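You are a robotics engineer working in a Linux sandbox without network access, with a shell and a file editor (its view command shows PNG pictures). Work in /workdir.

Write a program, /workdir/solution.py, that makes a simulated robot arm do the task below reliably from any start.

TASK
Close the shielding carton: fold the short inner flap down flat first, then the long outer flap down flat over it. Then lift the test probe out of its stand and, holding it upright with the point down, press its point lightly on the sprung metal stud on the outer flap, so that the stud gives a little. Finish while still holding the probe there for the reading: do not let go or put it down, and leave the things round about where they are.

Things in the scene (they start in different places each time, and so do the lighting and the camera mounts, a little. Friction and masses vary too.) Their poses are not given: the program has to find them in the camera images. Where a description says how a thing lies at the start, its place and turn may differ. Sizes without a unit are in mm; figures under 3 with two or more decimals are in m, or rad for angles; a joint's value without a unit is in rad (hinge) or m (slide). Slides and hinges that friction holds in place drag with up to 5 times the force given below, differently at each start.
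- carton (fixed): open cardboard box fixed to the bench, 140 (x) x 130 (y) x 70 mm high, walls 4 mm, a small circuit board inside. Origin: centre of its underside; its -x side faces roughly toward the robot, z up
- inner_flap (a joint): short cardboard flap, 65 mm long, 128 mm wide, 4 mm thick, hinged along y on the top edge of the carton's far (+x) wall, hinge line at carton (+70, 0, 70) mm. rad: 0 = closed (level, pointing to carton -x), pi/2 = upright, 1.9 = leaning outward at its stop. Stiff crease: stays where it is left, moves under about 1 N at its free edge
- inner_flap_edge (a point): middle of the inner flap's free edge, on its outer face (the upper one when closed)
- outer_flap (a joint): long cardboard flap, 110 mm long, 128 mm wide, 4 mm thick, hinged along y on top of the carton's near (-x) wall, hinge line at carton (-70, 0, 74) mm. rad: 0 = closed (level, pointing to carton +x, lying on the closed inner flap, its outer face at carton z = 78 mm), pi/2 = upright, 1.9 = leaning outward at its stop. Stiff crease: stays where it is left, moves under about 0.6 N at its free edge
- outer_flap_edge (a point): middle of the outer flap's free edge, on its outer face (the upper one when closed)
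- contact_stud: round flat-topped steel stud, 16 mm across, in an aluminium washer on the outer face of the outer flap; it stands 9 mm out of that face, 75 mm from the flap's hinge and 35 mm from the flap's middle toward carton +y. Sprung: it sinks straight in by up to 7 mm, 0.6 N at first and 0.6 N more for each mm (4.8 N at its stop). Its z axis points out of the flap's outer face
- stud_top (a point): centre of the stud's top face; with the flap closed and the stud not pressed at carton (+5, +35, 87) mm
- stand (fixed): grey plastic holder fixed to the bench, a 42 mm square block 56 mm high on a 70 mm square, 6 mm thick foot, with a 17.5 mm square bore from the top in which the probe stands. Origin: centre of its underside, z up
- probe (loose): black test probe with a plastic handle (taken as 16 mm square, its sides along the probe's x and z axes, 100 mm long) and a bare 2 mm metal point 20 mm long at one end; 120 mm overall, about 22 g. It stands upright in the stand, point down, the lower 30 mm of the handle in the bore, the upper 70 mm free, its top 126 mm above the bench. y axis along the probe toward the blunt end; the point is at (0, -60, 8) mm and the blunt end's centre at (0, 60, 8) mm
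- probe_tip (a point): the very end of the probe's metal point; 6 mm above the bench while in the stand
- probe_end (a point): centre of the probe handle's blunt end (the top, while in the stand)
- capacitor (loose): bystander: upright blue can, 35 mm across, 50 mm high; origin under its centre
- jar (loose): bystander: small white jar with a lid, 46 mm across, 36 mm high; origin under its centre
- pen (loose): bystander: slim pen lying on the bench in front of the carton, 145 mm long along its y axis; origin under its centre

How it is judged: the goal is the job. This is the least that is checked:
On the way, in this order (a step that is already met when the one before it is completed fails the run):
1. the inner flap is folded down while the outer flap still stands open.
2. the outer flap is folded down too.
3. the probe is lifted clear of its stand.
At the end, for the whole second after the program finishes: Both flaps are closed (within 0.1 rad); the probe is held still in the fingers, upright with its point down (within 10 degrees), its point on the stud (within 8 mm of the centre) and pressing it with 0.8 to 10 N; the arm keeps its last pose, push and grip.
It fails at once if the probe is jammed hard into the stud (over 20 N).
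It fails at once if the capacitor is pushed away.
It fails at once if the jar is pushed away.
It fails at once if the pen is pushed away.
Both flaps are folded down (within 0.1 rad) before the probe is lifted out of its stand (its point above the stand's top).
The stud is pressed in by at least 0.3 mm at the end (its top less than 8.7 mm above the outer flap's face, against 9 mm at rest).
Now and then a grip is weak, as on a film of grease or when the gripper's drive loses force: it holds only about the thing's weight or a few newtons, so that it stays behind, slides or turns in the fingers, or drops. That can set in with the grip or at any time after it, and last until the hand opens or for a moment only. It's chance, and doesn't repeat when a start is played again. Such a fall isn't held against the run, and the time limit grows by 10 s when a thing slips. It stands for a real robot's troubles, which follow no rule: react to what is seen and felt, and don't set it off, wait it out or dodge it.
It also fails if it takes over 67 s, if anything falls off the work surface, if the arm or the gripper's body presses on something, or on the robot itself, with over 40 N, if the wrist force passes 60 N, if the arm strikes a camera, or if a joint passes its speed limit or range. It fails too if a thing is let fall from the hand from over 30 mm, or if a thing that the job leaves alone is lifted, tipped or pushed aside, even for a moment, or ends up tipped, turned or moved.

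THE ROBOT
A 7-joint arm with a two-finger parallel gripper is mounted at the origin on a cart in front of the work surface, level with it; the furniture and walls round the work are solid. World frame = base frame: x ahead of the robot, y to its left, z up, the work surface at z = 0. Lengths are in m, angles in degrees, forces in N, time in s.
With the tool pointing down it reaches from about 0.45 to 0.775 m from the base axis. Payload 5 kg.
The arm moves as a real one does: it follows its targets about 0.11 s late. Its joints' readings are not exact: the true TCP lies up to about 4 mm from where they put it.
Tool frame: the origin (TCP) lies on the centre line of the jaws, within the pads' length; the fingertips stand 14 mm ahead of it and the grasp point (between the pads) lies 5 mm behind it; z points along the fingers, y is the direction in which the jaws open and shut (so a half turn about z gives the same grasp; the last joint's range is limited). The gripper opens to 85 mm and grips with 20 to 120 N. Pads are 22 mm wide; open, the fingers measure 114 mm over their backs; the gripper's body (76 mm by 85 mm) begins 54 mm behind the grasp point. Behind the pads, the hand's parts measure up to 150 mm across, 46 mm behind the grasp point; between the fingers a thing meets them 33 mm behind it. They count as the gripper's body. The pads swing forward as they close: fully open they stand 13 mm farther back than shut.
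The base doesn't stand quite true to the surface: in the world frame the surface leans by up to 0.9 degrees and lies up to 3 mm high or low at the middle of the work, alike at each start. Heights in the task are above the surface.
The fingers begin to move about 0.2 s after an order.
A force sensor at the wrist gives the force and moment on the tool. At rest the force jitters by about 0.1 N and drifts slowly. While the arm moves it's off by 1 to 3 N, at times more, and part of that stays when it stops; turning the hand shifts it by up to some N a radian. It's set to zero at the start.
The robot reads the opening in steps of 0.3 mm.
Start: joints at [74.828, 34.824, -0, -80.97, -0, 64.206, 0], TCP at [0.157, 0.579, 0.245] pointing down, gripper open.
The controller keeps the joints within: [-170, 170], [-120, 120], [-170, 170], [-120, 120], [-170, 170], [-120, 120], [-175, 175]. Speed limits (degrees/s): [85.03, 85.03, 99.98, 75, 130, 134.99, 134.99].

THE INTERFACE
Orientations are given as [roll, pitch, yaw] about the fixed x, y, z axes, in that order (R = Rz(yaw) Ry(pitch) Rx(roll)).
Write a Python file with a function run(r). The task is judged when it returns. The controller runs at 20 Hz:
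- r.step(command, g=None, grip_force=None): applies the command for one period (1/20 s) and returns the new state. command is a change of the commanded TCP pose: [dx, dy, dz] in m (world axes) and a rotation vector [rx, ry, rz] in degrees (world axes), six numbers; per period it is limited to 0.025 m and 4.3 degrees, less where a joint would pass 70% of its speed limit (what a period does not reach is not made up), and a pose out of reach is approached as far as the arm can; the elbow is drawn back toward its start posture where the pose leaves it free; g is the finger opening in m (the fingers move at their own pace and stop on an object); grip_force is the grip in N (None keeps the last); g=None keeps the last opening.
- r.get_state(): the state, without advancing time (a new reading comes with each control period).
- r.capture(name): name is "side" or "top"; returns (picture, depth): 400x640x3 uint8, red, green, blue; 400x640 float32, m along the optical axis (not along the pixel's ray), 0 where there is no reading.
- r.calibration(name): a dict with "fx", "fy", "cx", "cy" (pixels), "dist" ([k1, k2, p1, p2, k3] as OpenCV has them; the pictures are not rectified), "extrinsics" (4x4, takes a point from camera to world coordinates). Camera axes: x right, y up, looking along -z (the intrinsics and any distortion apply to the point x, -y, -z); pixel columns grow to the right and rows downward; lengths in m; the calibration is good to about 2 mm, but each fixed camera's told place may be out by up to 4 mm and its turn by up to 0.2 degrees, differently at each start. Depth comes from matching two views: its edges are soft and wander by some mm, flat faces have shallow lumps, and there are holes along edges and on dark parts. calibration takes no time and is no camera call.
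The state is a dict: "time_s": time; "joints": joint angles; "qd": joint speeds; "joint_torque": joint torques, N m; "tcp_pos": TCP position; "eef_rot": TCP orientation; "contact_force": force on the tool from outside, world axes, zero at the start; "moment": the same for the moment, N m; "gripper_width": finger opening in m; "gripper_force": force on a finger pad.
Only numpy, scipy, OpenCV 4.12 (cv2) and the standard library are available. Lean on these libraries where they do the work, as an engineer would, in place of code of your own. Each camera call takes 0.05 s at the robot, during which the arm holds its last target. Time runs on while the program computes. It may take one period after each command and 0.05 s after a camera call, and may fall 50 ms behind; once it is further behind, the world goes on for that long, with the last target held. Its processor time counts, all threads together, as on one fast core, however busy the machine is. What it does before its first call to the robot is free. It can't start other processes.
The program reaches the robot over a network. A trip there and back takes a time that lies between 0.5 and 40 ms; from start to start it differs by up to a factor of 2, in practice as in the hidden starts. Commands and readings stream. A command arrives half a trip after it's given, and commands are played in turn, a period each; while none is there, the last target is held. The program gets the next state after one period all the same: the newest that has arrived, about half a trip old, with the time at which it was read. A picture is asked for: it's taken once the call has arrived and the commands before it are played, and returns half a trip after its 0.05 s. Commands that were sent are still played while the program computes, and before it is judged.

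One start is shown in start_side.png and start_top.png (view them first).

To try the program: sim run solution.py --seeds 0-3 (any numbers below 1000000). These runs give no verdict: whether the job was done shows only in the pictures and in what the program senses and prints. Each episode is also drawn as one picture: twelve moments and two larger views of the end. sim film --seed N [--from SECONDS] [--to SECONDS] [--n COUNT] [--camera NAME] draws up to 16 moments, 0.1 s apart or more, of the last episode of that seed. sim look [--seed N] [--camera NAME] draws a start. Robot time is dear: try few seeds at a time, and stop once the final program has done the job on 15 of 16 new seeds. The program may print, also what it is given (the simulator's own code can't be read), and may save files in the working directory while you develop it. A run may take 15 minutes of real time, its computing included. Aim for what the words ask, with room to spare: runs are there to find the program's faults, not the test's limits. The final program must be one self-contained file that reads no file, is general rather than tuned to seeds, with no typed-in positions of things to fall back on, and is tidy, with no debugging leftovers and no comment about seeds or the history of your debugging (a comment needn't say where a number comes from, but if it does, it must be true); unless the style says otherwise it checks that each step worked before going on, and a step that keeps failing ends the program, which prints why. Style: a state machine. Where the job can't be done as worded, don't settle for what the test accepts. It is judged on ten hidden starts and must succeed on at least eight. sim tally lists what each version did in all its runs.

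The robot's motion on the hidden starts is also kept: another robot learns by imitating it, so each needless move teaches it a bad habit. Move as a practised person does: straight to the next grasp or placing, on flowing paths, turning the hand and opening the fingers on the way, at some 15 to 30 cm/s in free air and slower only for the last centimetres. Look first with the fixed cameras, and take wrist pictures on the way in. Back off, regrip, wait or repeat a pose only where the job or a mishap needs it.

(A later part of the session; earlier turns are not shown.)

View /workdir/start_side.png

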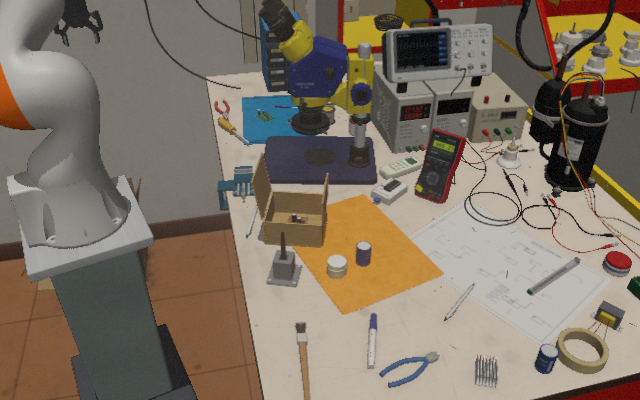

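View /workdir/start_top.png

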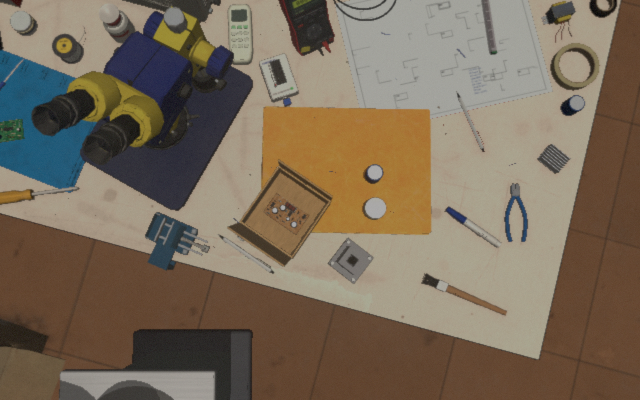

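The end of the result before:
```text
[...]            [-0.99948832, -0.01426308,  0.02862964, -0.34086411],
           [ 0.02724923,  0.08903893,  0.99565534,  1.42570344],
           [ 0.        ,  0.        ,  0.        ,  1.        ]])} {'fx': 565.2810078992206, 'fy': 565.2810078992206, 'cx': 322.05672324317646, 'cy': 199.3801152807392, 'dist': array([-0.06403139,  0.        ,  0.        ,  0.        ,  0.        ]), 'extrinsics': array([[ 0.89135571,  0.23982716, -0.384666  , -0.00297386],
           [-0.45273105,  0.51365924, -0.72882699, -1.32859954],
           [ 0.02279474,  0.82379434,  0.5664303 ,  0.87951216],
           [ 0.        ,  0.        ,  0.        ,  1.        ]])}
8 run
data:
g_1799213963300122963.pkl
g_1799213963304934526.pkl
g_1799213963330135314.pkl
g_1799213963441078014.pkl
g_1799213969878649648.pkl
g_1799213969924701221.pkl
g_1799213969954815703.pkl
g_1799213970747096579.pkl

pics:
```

```bash
cd /workdir; cat > view.py <<'E'
import numpy as np, pickle, glob, cv2
fs=sorted(glob.glob("data/g_*.pkl"))
T=[];S=[]
for f in fs:
    d=pickle.load(open(f,"rb"))
    T.append(d["top"][0][0][...,::-1]);S.append(d["side"][0][0][...,::-1])
g=lambda L:np.vstack([np.hstack(L[i:i+2]) for i in range(0,8,2)])
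cv2.imwrite("t.png",g(T));cv2.imwrite("s.png",g(S))
E
python3 view.py
```

View /workdir/t.png

View /workdir/s.png

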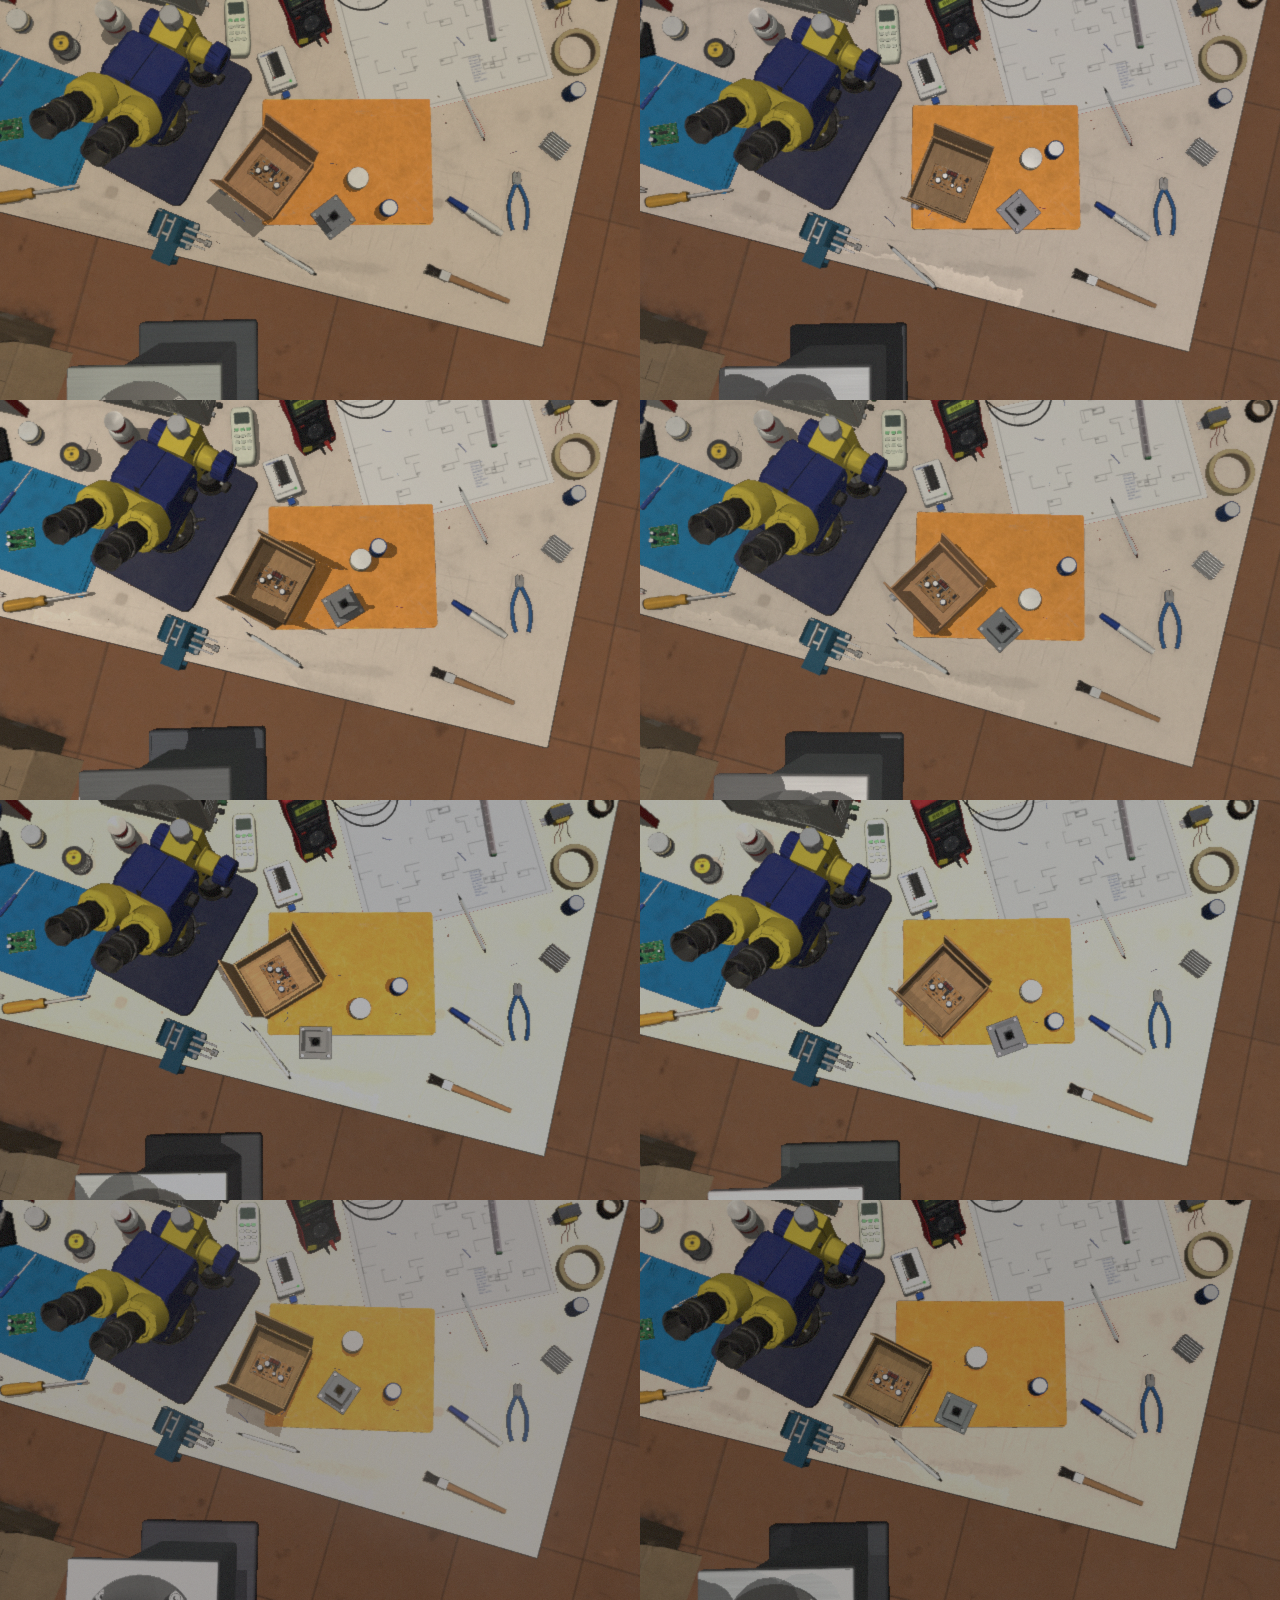

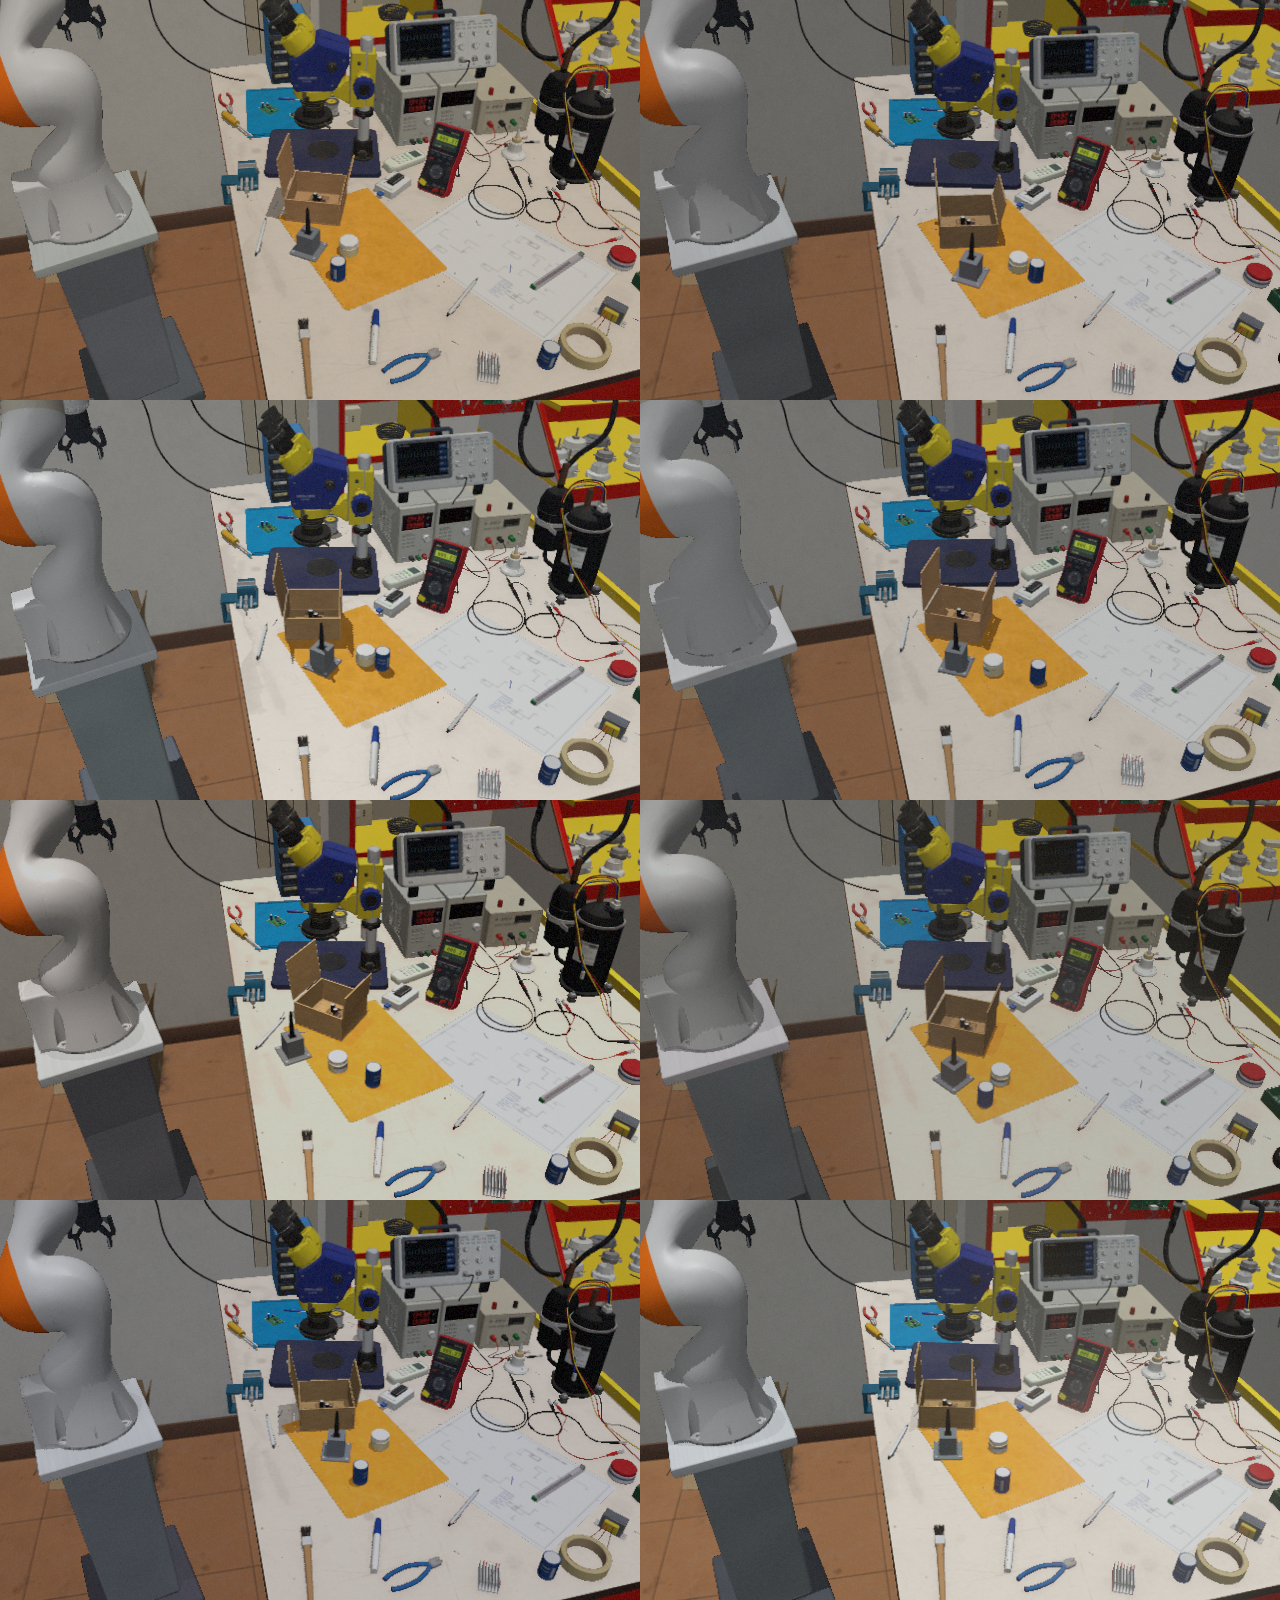

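```bash
cd /workdir; cat > lib.py <<'E'
import numpy as np, pickle, glob, cv2
def cloud(depth,cal):
    h,w=depth.shape
    K=np.array([[cal['fx'],0,cal['cx']],[0,cal['fy'],cal['cy']],[0,0,1]])
    uv=np.stack(np.meshgrid(np.arange(w),np.arange(h)),-1).reshape(-1,1,2).astype(np.float32)
    n=cv2.undistortPoints(uv,K,np.asarray(cal['dist'])).reshape(h,w,2)
    P=np.dstack([n[...,0]*depth,-n[...,1]*depth,-depth])
    E=cal['extrinsics']; W=P@E[:3,:3].T+E[:3,3]; W[depth<=0]=np.nan
    return W
fs=sorted(glob.glob("data/g_*.pkl"))
def load(i): return pickle.load(open(fs[i],"rb"))
def col(z,a,b):
    c=cv2.applyColorMap(np.uint8(np.clip(np.nan_to_num((z-a)/(b-a)),0,1)*255),cv2.COLORMAP_TURBO); c[np.isnan(z)]=0; return c
E
cat > view.py <<'E'
from lib import *
rows=[]
for i in (0,4):
    d=load(i)
    for n,sl in(("top",np.s_[100:280,190:410]),("side",np.s_[120:300,210:430])):
        W=cloud(d[n][0][1],d[n+"_cal"]);W2=cloud(d[n][1][1],d[n+"_cal"])
        r=[d[n][0][0][...,::-1][sl],col(W[...,2],-.01,.19)[sl],col(W[...,2]-W2[...,2],-.005,.005)[sl]]
        rows.append(cv2.resize(np.hstack(r),None,fx=2.5,fy=2.5,interpolation=cv2.INTER_NEAREST))
cv2.imwrite("t.png",np.vstack(rows))
d=load(0)
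H=np.full((900,700),np.nan)
for n in("top","side"):
    W=cloud(d[n][0][1],d[n+"_cal"]).reshape(-1,3);W=W[np.isfinite(W[:,0])]
    W=W[np.argsort(W[:,2])]
    a=((1.2-W[:,0])/.002).astype(int);b=((.8-W[:,1])/.002).astype(int);m=(a>=0)&(a<900)&(b>=0)&(b<700)
    H[a[m],b[m]]=np.fmax(H[a[m],b[m]],W[m,2])
c=cv2.resize(col(H[:700],-.05,.5),None,fx=1.6,fy=1.6)
for x in np.arange(0,1.2,.1): y=int((1.2-x)/.002*1.6);cv2.line(c,(0,y),(1200,y),(90,90,90));cv2.putText(c,"%.1f"%x,(0,y),0,.5,(255,255,255))
for x in np.arange(-.6,.8,.1): y=int((.8-x)/.002*1.6);cv2.line(c,(y,0),(y,1200),(90,90,90));cv2.putText(c,"%.1f"%x,(y,15),0,.5,(255,255,255))
cv2.imwrite("s.png",c)
E
python3 view.py
```

View /workdir/t.png

View /workdir/s.png

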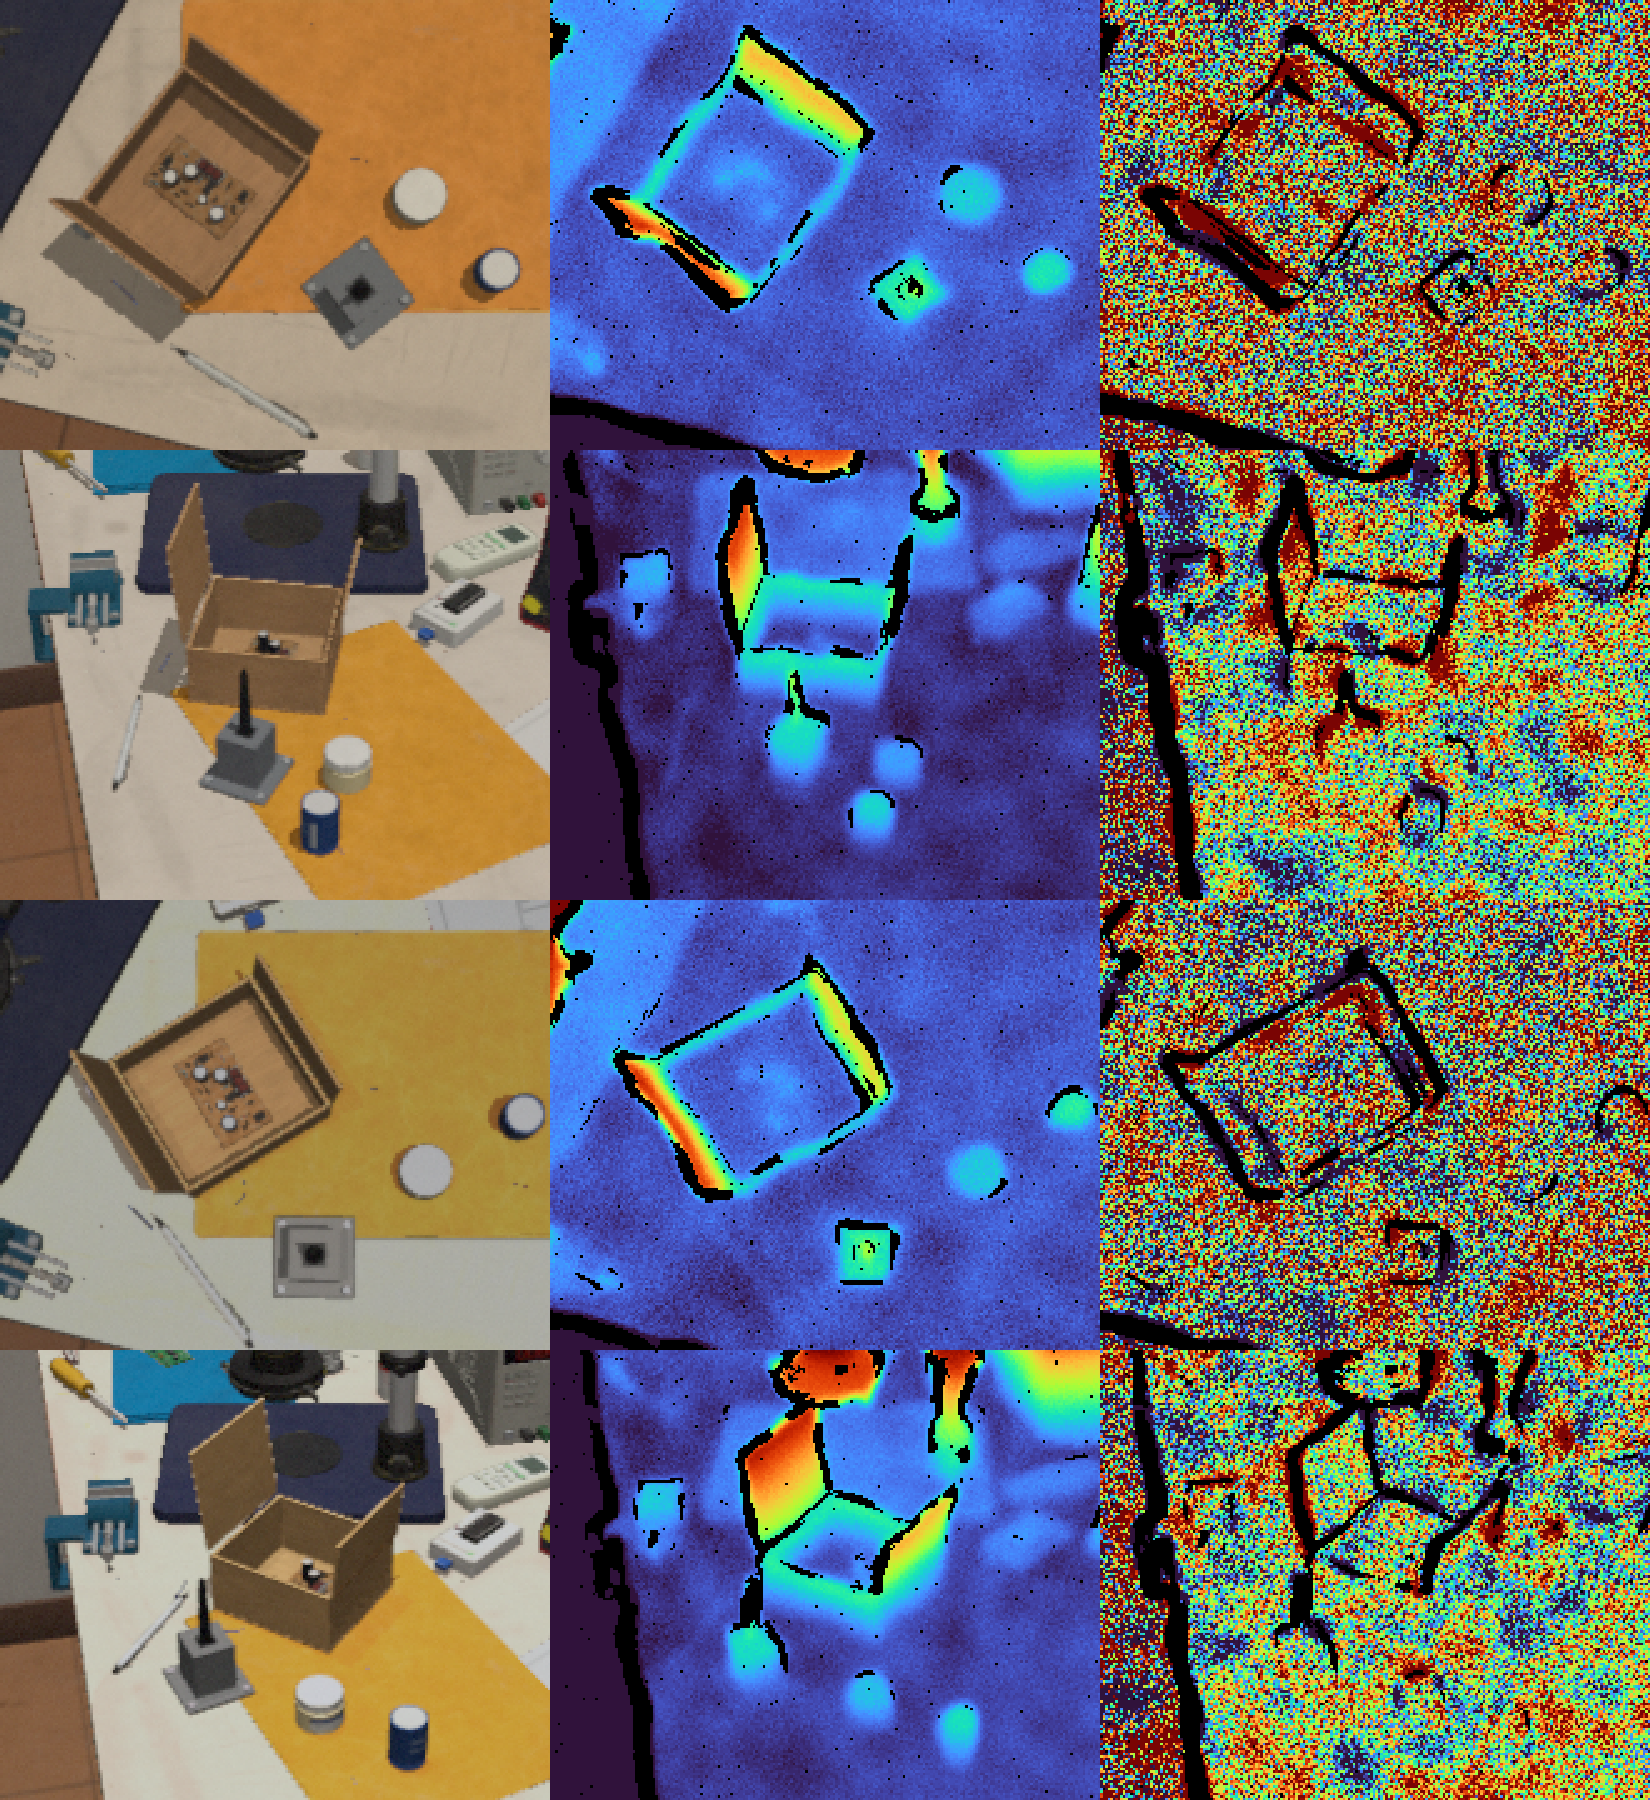

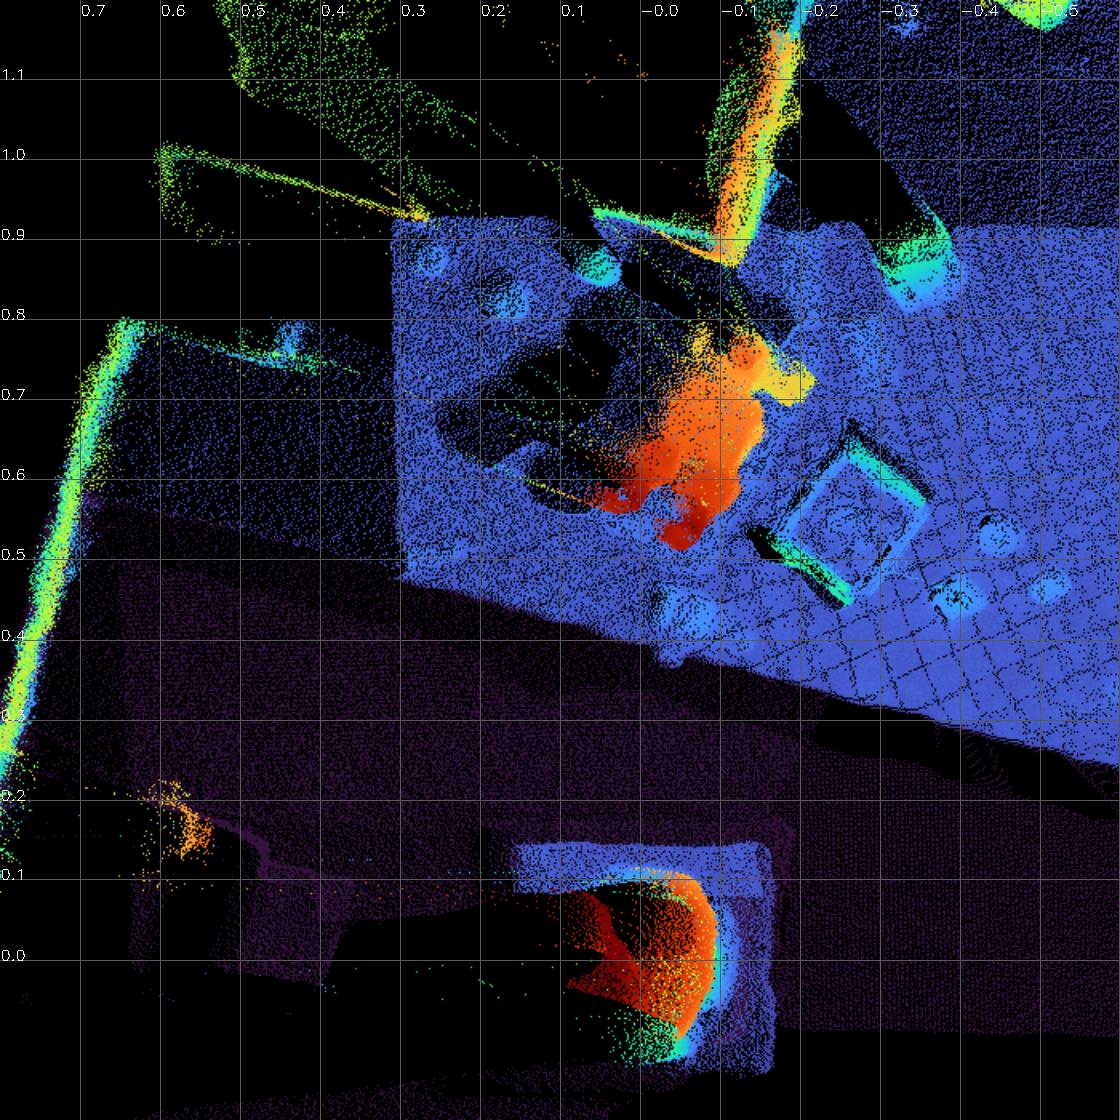

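```bash
cd /workdir; cat > perc.py <<'E'
import numpy as np, cv2
from scipy.optimize import least_squares, minimize
from scipy.ndimage import map_coordinates

BOX_X, BOX_Y, BOX_H, CARD = 0.070, 0.065, 0.070, 0.004
FLAP_Y = 0.064
REACH = (0.35, 0.80)

def rot_z(a):
    c, s = np.cos(a), np.sin(a)
    return np.array([[c, -s, 0], [s, c, 0], [0, 0, 1.0]])

class Flap:
    def __init__(s, name, hx, hz, length, toward):
        s.name, s.hinge, s.length, s.toward = name, np.array([hx, 0, hz]), length, toward
    def axes(s, a):
        return (np.array([s.toward*np.cos(a), 0, np.sin(a)]), np.array([-s.toward*np.sin(a), 0, np.cos(a)]))
    def point(s, a, along, y=0.0, out=CARD):
        u, n = s.axes(a)
        return s.hinge + along*u + out*n + [0, y, 0]
INNER = Flap("inner", BOX_X, BOX_H, 0.065, -1)
OUTER = Flap("outer", -BOX_X, BOX_H+CARD, 0.110, 1)

class Camera:
    def __init__(s, r, name):
        c = r.calibration(name)
        s.r, s.name = r, name
        s.K = np.array([[c["fx"], 0, c["cx"]], [0, c["fy"], c["cy"]], [0, 0, 1.0]])
        s.dist = np.asarray(c["dist"], float)
        T = np.asarray(c["extrinsics"], float)
        s.R, s.pos = T[:3, :3]*[1, -1, -1], T[:3, 3]
        mx, my = cv2.initInverseRectificationMap(s.K, s.dist, None, np.eye(3), (640, 400), cv2.CV_32FC1)
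        s.rays = np.dstack([mx, my, np.ones_like(mx)]) @ s.R.T.astype(np.float32)
        s.scale = 1.0
    def project(s, p):
        q = (np.asarray(p) - s.pos) @ s.R
        n = q[..., :2]/q[..., 2:]
        k1, k2, p1, p2, k3 = s.dist
        r2 = (n*n).sum(-1, keepdims=True)
        n = n*(1 + r2*(k1 + r2*(k2 + r2*k3)))
        return n*[s.K[0, 0], s.K[1, 1]] + s.K[:2, 2]
    def shoot(s):
        rgb, depth = s.r.capture(s.name)
        s.rgb = rgb
        s.depth = np.where(depth > 0, depth, np.nan)
    def cloud(s):
        return s.pos.astype(np.float32) + s.rays*(s.depth*np.float32(s.scale))[..., None]

def fit_plane(P):
    A = np.c_[P[:, :2], np.ones(len(P))]
    w = np.array([0, 0, np.median(P[:, 2])])
    for tol in (0.012, 0.007, 0.005):
        m = np.abs(A@w - P[:, 2]) < tol
        w = np.linalg.lstsq(A[m], P[m, 2], rcond=None)[0]
    return w
E
cat > t1.py <<'E'
from lib import *
from perc import *
class R:
    def __init__(s,d): s.d=d
    def calibration(s,n): return s.d[n+"_cal"]
    def capture(s,n): return s.d[n][0]
np.set_printoptions(precision=4,suppress=True)
for i in range(8):
    r=R(load(i)); o=[]
    for n in("top","side"):
        c=Camera(r,n);c.shoot();P=c.cloud()
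        assert np.nanmax(abs(P-cloud(r.d[n][0][1],r.d[n+"_cal"])))<2e-3
        P=P[::2,::2].reshape(-1,3);rad=np.hypot(P[:,0],P[:,1])
        P=P[(rad>.35)&(rad<.9)&(abs(P[:,2])<.03)&(P[:,1]<-.1)]
        w=fit_plane(P);o+=[np.degrees(w[:2]),round(1000*w@[.52,-.3,1],1)]
    print(o)
E
python3 t1.py
```

```text
[array([0.3763, 0.1005]), np.float64(9.1), array([0.3094, 0.0095]), np.float64(-2.1)]
[array([ 0.4334, -0.2526]), np.float64(-3.1), array([ 0.6013, -0.15  ]), np.float64(-3.4)]
[array([0.5283, 0.0765]), np.float64(4.1), array([0.6845, 0.0081]), np.float64(2.2)]
[array([0.4249, 0.0046]), np.float64(1.0), array([0.1746, 0.1288]), np.float64(-6.1)]
[array([ 0.2798, -0.0129]), np.float64(7.8), array([0.6353, 0.0227]), np.float64(3.2)]
[array([ 0.3584, -0.1906]), np.float64(-2.9), array([ 0.3574, -0.1087]), np.float64(0.0)]
[array([ 0.5378, -0.0498]), np.float64(-3.3), array([ 0.5627, -0.1955]), np.float64(-2.9)]
[array([ 0.6904, -0.0526]), np.float64(2.8), array([ 0.53  , -0.2843]), np.float64(-1.4)]
```

```bash
cd /workdir; cat >> perc.py <<'E'

from scipy.ndimage import gaussian_filter
class Frame:
    def __init__(s, xy, yaw, bench):
        s.yaw = yaw
        s.pos = np.array([xy[0], xy[1], bench @ [xy[0], xy[1], 1]])
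        tilt = cv2.Rodrigues(np.array([bench[1], -bench[0], 0.0]))[0]
        s.R = tilt @ rot_z(yaw)
    def world(s, p): return np.asarray(p) @ s.R.T + s.pos
    def local(s, p): return (np.asarray(p) - s.pos) @ s.R

def height(P, bench):
    return P[..., 2] - (P[..., 0]*bench[0] + P[..., 1]*bench[1] + bench[2])

def in_reach(P):
    rad = np.hypot(P[..., 0], P[..., 1])
    return (rad > REACH[0]) & (rad < REACH[1])

def find_bench(cams):
    planes, spots = [], []
    for cam in cams:
        P = cam.cloud()[::4, ::4].reshape(-1, 3)
        P = P[in_reach(P) & (np.abs(P[:, 2]) < 0.03)]
        planes.append(fit_plane(P)); spots.append(np.r_[np.median(P[:, :2], axis=0), 1])
    bench = np.mean(planes, axis=0)
    mid = spots[0]
    bench[2] += np.clip(bench@mid*0.5, -0.003, 0.003) - bench@mid
    for cam, plane in zip(cams, planes):
        cam.scale *= (cam.pos[2] - bench@mid)/(cam.pos[2] - plane@mid)
    return bench

CELL = 0.005
def height_map(P, bench):
    n = int(2*REACH[1]/CELL)
    P = P[in_reach(P)]
    h = height(P, bench)
    ij = ((P[:, :2] + REACH[1])/CELL).astype(int)
    H = np.zeros((n, n), np.float32)
    np.maximum.at(H, (ij[:, 0], ij[:, 1]), h)
    return H

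def rect_distance(p, centre, axes, half):
    d = np.abs((p - centre) @ np.transpose(axes)) - half
    return np.linalg.norm(np.maximum(d, 0), axis=-1)

def carton_distance(p, a_in, a_out):
    wall = np.hypot(np.max(np.abs(p[:, :2]) - [BOX_X-CARD/2, BOX_Y-CARD/2], axis=1), np.maximum(p[:, 2]-BOX_H, 0))
    ds = [wall]
    for flap, a in ((INNER, a_in), (OUTER, a_out)):
        u, n = flap.axes(a)
        ds.append(rect_distance(p, flap.point(a, flap.length/2, out=CARD/2), [u, [0, 1, 0], n], [flap.length/2, FLAP_Y, 0]))
    return np.min(ds, axis=0)

def find_carton(cams, bench):
    P = np.vstack([c.cloud().reshape(-1, 3) for c in cams])
    P = P[in_reach(P)]
    h = height(P, bench)
    H = height_map(P, bench)
    raised = np.clip((H-0.02)/0.03, 0, 1) * np.where(H > 0.23, -1, 1).astype(np.float32)
    rows, cols = (np.flatnonzero(raised.any(axis=k)) for k in (1, 0))
    raised = np.pad(raised[rows[0]:rows[-1]+1, cols[0]:cols[-1]+1], 26)
    g = np.stack(np.mgrid[-26:27, -26:27], -1)*CELL
    best = (-np.inf,)
    for yaw in np.radians(np.arange(0, 90, 6)):
        d = np.max(np.abs(g @ rot_z(yaw)[:2, :2]), axis=-1) - (BOX_X+BOX_Y-CARD)/2
        ring, clear = np.abs(d) < 0.009, (np.abs(d) > 0.02) & (d < 0.045)
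        t = (ring/ring.sum() - clear/clear.sum()).astype(np.float32)
        s = cv2.matchTemplate(np.abs(raised), t, cv2.TM_CCORR)
        i, j = np.unravel_index(s.argmax(), s.shape)
        if s[i, j] > best[0]:
            best = (s[i, j], (np.array([i+rows[0], j+cols[0]])+.5)*CELL - REACH[1], yaw)
    score, xy, yaw = best
    Q = P[(np.linalg.norm(P[:, :2]-xy, axis=1) < 0.14) & (h > 0.03) & (h < 0.2)]
    Q = Q[::max(1, len(Q)//1500)]
    res = lambda v: carton_distance(Frame(v[:2], v[2], bench).local(Q), v[3], v[4])
    starts = [np.r_[xy, yaw + k*np.pi/2, 1.7, 1.7] for k in range(-2, 2)]
    v = min(starts, key=lambda v: np.minimum(res(v), 0.02).sum())
    f = least_squares(res, v, loss="cauchy", f_scale=0.004, x_scale=[.01, .01, .1, .1, .1], max_nfev=25)
    return f.x, score, np.mean(res(f.x) < 0.006)

def edge_points(segments, n):
    t = np.linspace(0.12, 0.88, n)[:, None]
    a, b = segments[..., 0, None, :], segments[..., 1, None, :]
    return a + t*(b-a)

class Edges:
    def __init__(s, cam, blur):
        s.cam = cam
        im = cv2.GaussianBlur(np.sqrt(cam.rgb.astype(np.float32)), (0, 0), blur)
        s.g = [cv2.Sobel(im, cv2.CV_32F, *d, ksize=1) for d in ((1, 0), (0, 1))]
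    def strength(s, segments, n=12):
        ends = s.cam.project(segments)
        d = ends[..., 1, :] - ends[..., 0, :]
        d /= np.linalg.norm(d, axis=-1, keepdims=True) + 1e-9
        uv = edge_points(ends, n).astype(np.float32)
        m = uv.reshape(-1, n, 2)
        gx, gy = (cv2.remap(g, m, None, cv2.INTER_LINEAR).reshape(uv.shape[:-1]+(3,)) for g in s.g)
        across = gx*d[..., None, None, 1] - gy*d[..., None, None, 0]
        return np.sqrt(np.linalg.norm(across, axis=-1)).mean(axis=(-1, -2))

def square(half, z):
    c = np.array([[half, half, z], [-half, half, z], [-half, -half, z], [half, -half, z]])
    return np.stack([c, np.roll(c, 1, axis=0)], 1)
STAND_EDGES = np.vstack([square(0.035, 0.006), square(0.021, 0.056)])

def find_stand(top, bench, carton):
    P = top.cloud()
    h = height(P, bench)
    grey = top.rgb.max(axis=2).astype(np.float32)
    tall = (np.nan_to_num(h) > 0.035) & in_reach(P)
    tall = cv2.morphologyEx(tall.astype(np.uint8), cv2.MORPH_CLOSE, np.ones((5, 5)))
    n, lab, st, cen = cv2.connectedComponentsWithStats(tall)
    edges = Edges(top, 0.8)
    g = np.arange(-4, 5)*0.002
    shifts = np.stack(np.meshgrid(g, g, [0.0]), -1).reshape(-1, 1, 1, 3)
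    out = []
    for k in range(1, n):
        if not 150 < st[k, 4] < 1200: continue
        m = lab == k
        if not 0.04 < np.nanmedian(h[m]) < 0.075: continue
        xy = np.nanmean(P[m], axis=0)[:2]
        best = (-1,)
        for yaw in np.radians(np.arange(0, 90, 5)):
            s = edges.strength(Frame(xy, yaw, bench).world(STAND_EDGES) + shifts, 6)
            if s.max() > best[0]: best = (s.max(), np.r_[xy + shifts[s.argmax(), 0, 0, :2], yaw])
        v = best[1]
        f = minimize(lambda v: -edges.strength(Frame(v[:2], v[2], bench).world(STAND_EDGES)), v, method="Nelder-Mead",
                     options=dict(initial_simplex=v + np.vstack([np.zeros(3), np.diag([.001, .001, .04])]), xatol=2e-4, fatol=1e-3))
        fr = Frame(f.x[:2], f.x[2], bench)
        at = lambda p: np.median(cv2.remap(grey, top.project(fr.world(p)).astype(np.float32).reshape(1,-1,2), None, cv2.INTER_LINEAR))
        dark = at(square(0.002, 0.07))/at(square(0.015, 0.056))
        out.append((-f.fun, dark, f.x))
    return out
E
cat > t1.py <<'E'
from lib import *
from perc import *
import time
class R:
    def __init__(s,d): s.d=d
    def calibration(s,n): return s.d[n+"_cal"]
    def capture(s,n): return s.d[n][0]
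np.set_printoptions(precision=4,suppress=True)
def cedges(ai,ao):
    c=np.array([[.07,.065,.07],[-.07,.065,.07],[-.07,-.065,.07],[.07,-.065,.07]])
    S=[np.stack([c,np.roll(c,1,0)],1)]
    for f,a in((INNER,ai),(OUTER,ao)):
        c=np.array([f.point(a,l,y,.002) for l,y in((0,.064),(f.length,.064),(f.length,-.064),(0,-.064))]);S.append(np.stack([c,np.roll(c,1,0)],1))
    return np.vstack(S)
if __name__=="__main__":
  ims=[]
  for i in range(8):
    r=R(load(i)); cams=[Camera(r,n) for n in("top","side")]
    for c in cams:c.shoot()
    t=time.process_time();b=find_bench(cams);t1=time.process_time();v,sc,inl=find_carton(cams,b);t2=time.process_time()
    C=Frame(v[:2],v[2],b);o=find_stand(cams[0],b,C);t3=time.process_time()
    print(v,sc,inl,np.diff([t,t1,t2,t3]));print("   ",o)
    s=max(o,key=lambda a:a[0]-a[1])[2]
    for c,sl in zip(cams,(np.s_[440:1100,800:1600],np.s_[520:1180,900:1500])):
        im=cv2.resize(c.rgb[...,::-1],None,fx=4,fy=4,interpolation=cv2.INTER_CUBIC)
        for seg in np.vstack([C.world(cedges(*v[3:])),Frame(s[:2],s[2],b).world(STAND_EDGES)]):
            p=((c.project(seg)+.5)*4-.5).round().astype(int);cv2.line(im,tuple(p[0]),tuple(p[1]),(0,255,0),1)
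        ims.append(im[sl])
  cv2.imwrite("t.png",cv2.resize(np.vstack([np.hstack(ims[k:k+4]) for k in range(0,16,4)]),None,fx=.7,fy=.7,interpolation=cv2.INTER_AREA))
E
python3 t1.py
```

View /workdir/t.png

```text
[ 0.5395 -0.2684 -0.6352  1.7579  1.5328] 0.8161584 0.5763956904995103 [0.0071 0.0741 0.0657]
    [(np.float64(0.949287394517684), np.float32(1.4597157), array([ 0.4658, -0.4984,  0.0259])), (np.float64(1.2284793817661213), np.float32(0.19912207), array([ 0.4493, -0.3953,  0.6351])), (np.float64(1.2627249737721291), np.float32(0.85236394), array([ 0.4402, -0.0455,  0.677 ])), (np.float64(1.299805573640992), np.float32(1.2480109), array([ 0.4231, -0.0691,  1.2266]))]
[ 0.5417 -0.3373 -0.4365  1.7761  1.7172] 0.6815834 0.799752781211372 [0.0063 0.0528 0.0481]
    [(np.float64(0.9164859078262889), np.float32(1.0180893), array([ 0.4984, -0.2759,  0.6982])), (np.float64(1.3189879415984251), np.float32(0.1493035), array([ 0.4731, -0.4842,  0.7075])), (np.float64(1.6922628141470255), np.float32(1.2051373), array([ 0.435 , -0.0527,  1.1618]))]
[ 0.5432 -0.2606 -0.525   1.3585  1.7016] 0.7380855 0.7192778101339545 [0.0063 0.0529 0.0623]
    [(np.float64(1.0514891835240405), np.float32(0.91814524), array([ 0.6011, -0.2452,  0.0221])), (np.float64(1.0726511023629146), np.float32(1.441869), array([ 0.6016, -0.4874,  0.9336])), (np.float64(1.4703617493986423), np.float32(0.1955971), array([ 0.4894, -0.4095,  0.4926])), (np.float64(1.7325318745651312), np.float32(1.1387212), array([ 0.4389, -0.0481,  1.1575]))]
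[ 0.5364 -0.3029 -0.7853  1.6535  1.5796] 0.7295383 0.726678550207962 [0.0059 0.055  0.0607]
    [(np.float64(0.9741520279220106), np.float32(1.0269743), array([ 0.579 , -0.3155,  0.771 ])), (np.float64(1.4073815592466739), np.float32(0.25873783), array([ 0.458 , -0.4331,  0.7528])), (np.float64(1.6630415806230536), np.float32(1.3552238), array([ 0.4387, -0.0486,  1.1452])), (np.float64(1.3470241498072646), np.float32(1.285689), array([ 0.4289, -0.0727,  1.2266]))]
[ 0.5619 -0.2765 -1.0344  1.7155  1.6787] 0.67323405 0.7934301958307012 [0.0068 0.0528 0.0515]
    [(np.float64(0.9163745665729431), np.float32(1.2556925), array([ 0.5328, -0.5234,  0.7677])), (np.float64(1.7125819055334102), np.float32(1.1817261), array([ 0.4345, -0.0502,  1.1734])), (np.float64(1.3270886357638452), np.float32(0.16556256), array([ 0.4179, -0.3519, -0.0459]))]
[ 0.5424 -0.3377 -0.7928  1.5686  1.497 ] 0.7997304 0.776110444177671 [0.0065 0.0534 0.051 ]
    [(np.float64(1.0093230343322286), np.float32(1.0129067), array([ 0.5348, -0.2788,  0.5679])), (np.float64(1.314495452744446), np.float32(0.14888506), array([ 0.4467, -0.4671,  0.3121])), (np.float64(1.2896656096359194), np.float32(1.2291062), array([ 0.4356, -0.0779,  0.9743]))]
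[ 0.5658 -0.2631 -0.4007  1.7111  1.7383] 0.6789725 0.7568565400843882 [0.0055 0.0548 0.0483]
    [(np.float64(1.2787102965095716), np.float32(0.45876908), array([ 0.5163, -0.4091,  0.9805])), (np.float64(0.7718580528319142), np.float32(1.026892), array([ 0.5095, -0.5172,  0.6091])), (np.float64(1.5700059032778826), np.float32(1.2578983), array([ 0.4356, -0.0504,  1.177 ]))]
[ 0.5313 -0.2414 -0.4636  1.335   1.6335] 0.7410261 0.6588014981273408 [0.0064 0.0673 0.0493]
    [(np.float64(0.8071718166382192), np.float32(1.0052698), array([ 0.509 , -0.5506,  1.0612])), (np.float64(1.3013127622563567), np.float32(0.18132232), array([ 0.4684, -0.3763,  1.1214])), (np.float64(1.645946720936789), np.float32(1.2405835), array([ 0.4364, -0.0489,  1.1854]))]
```

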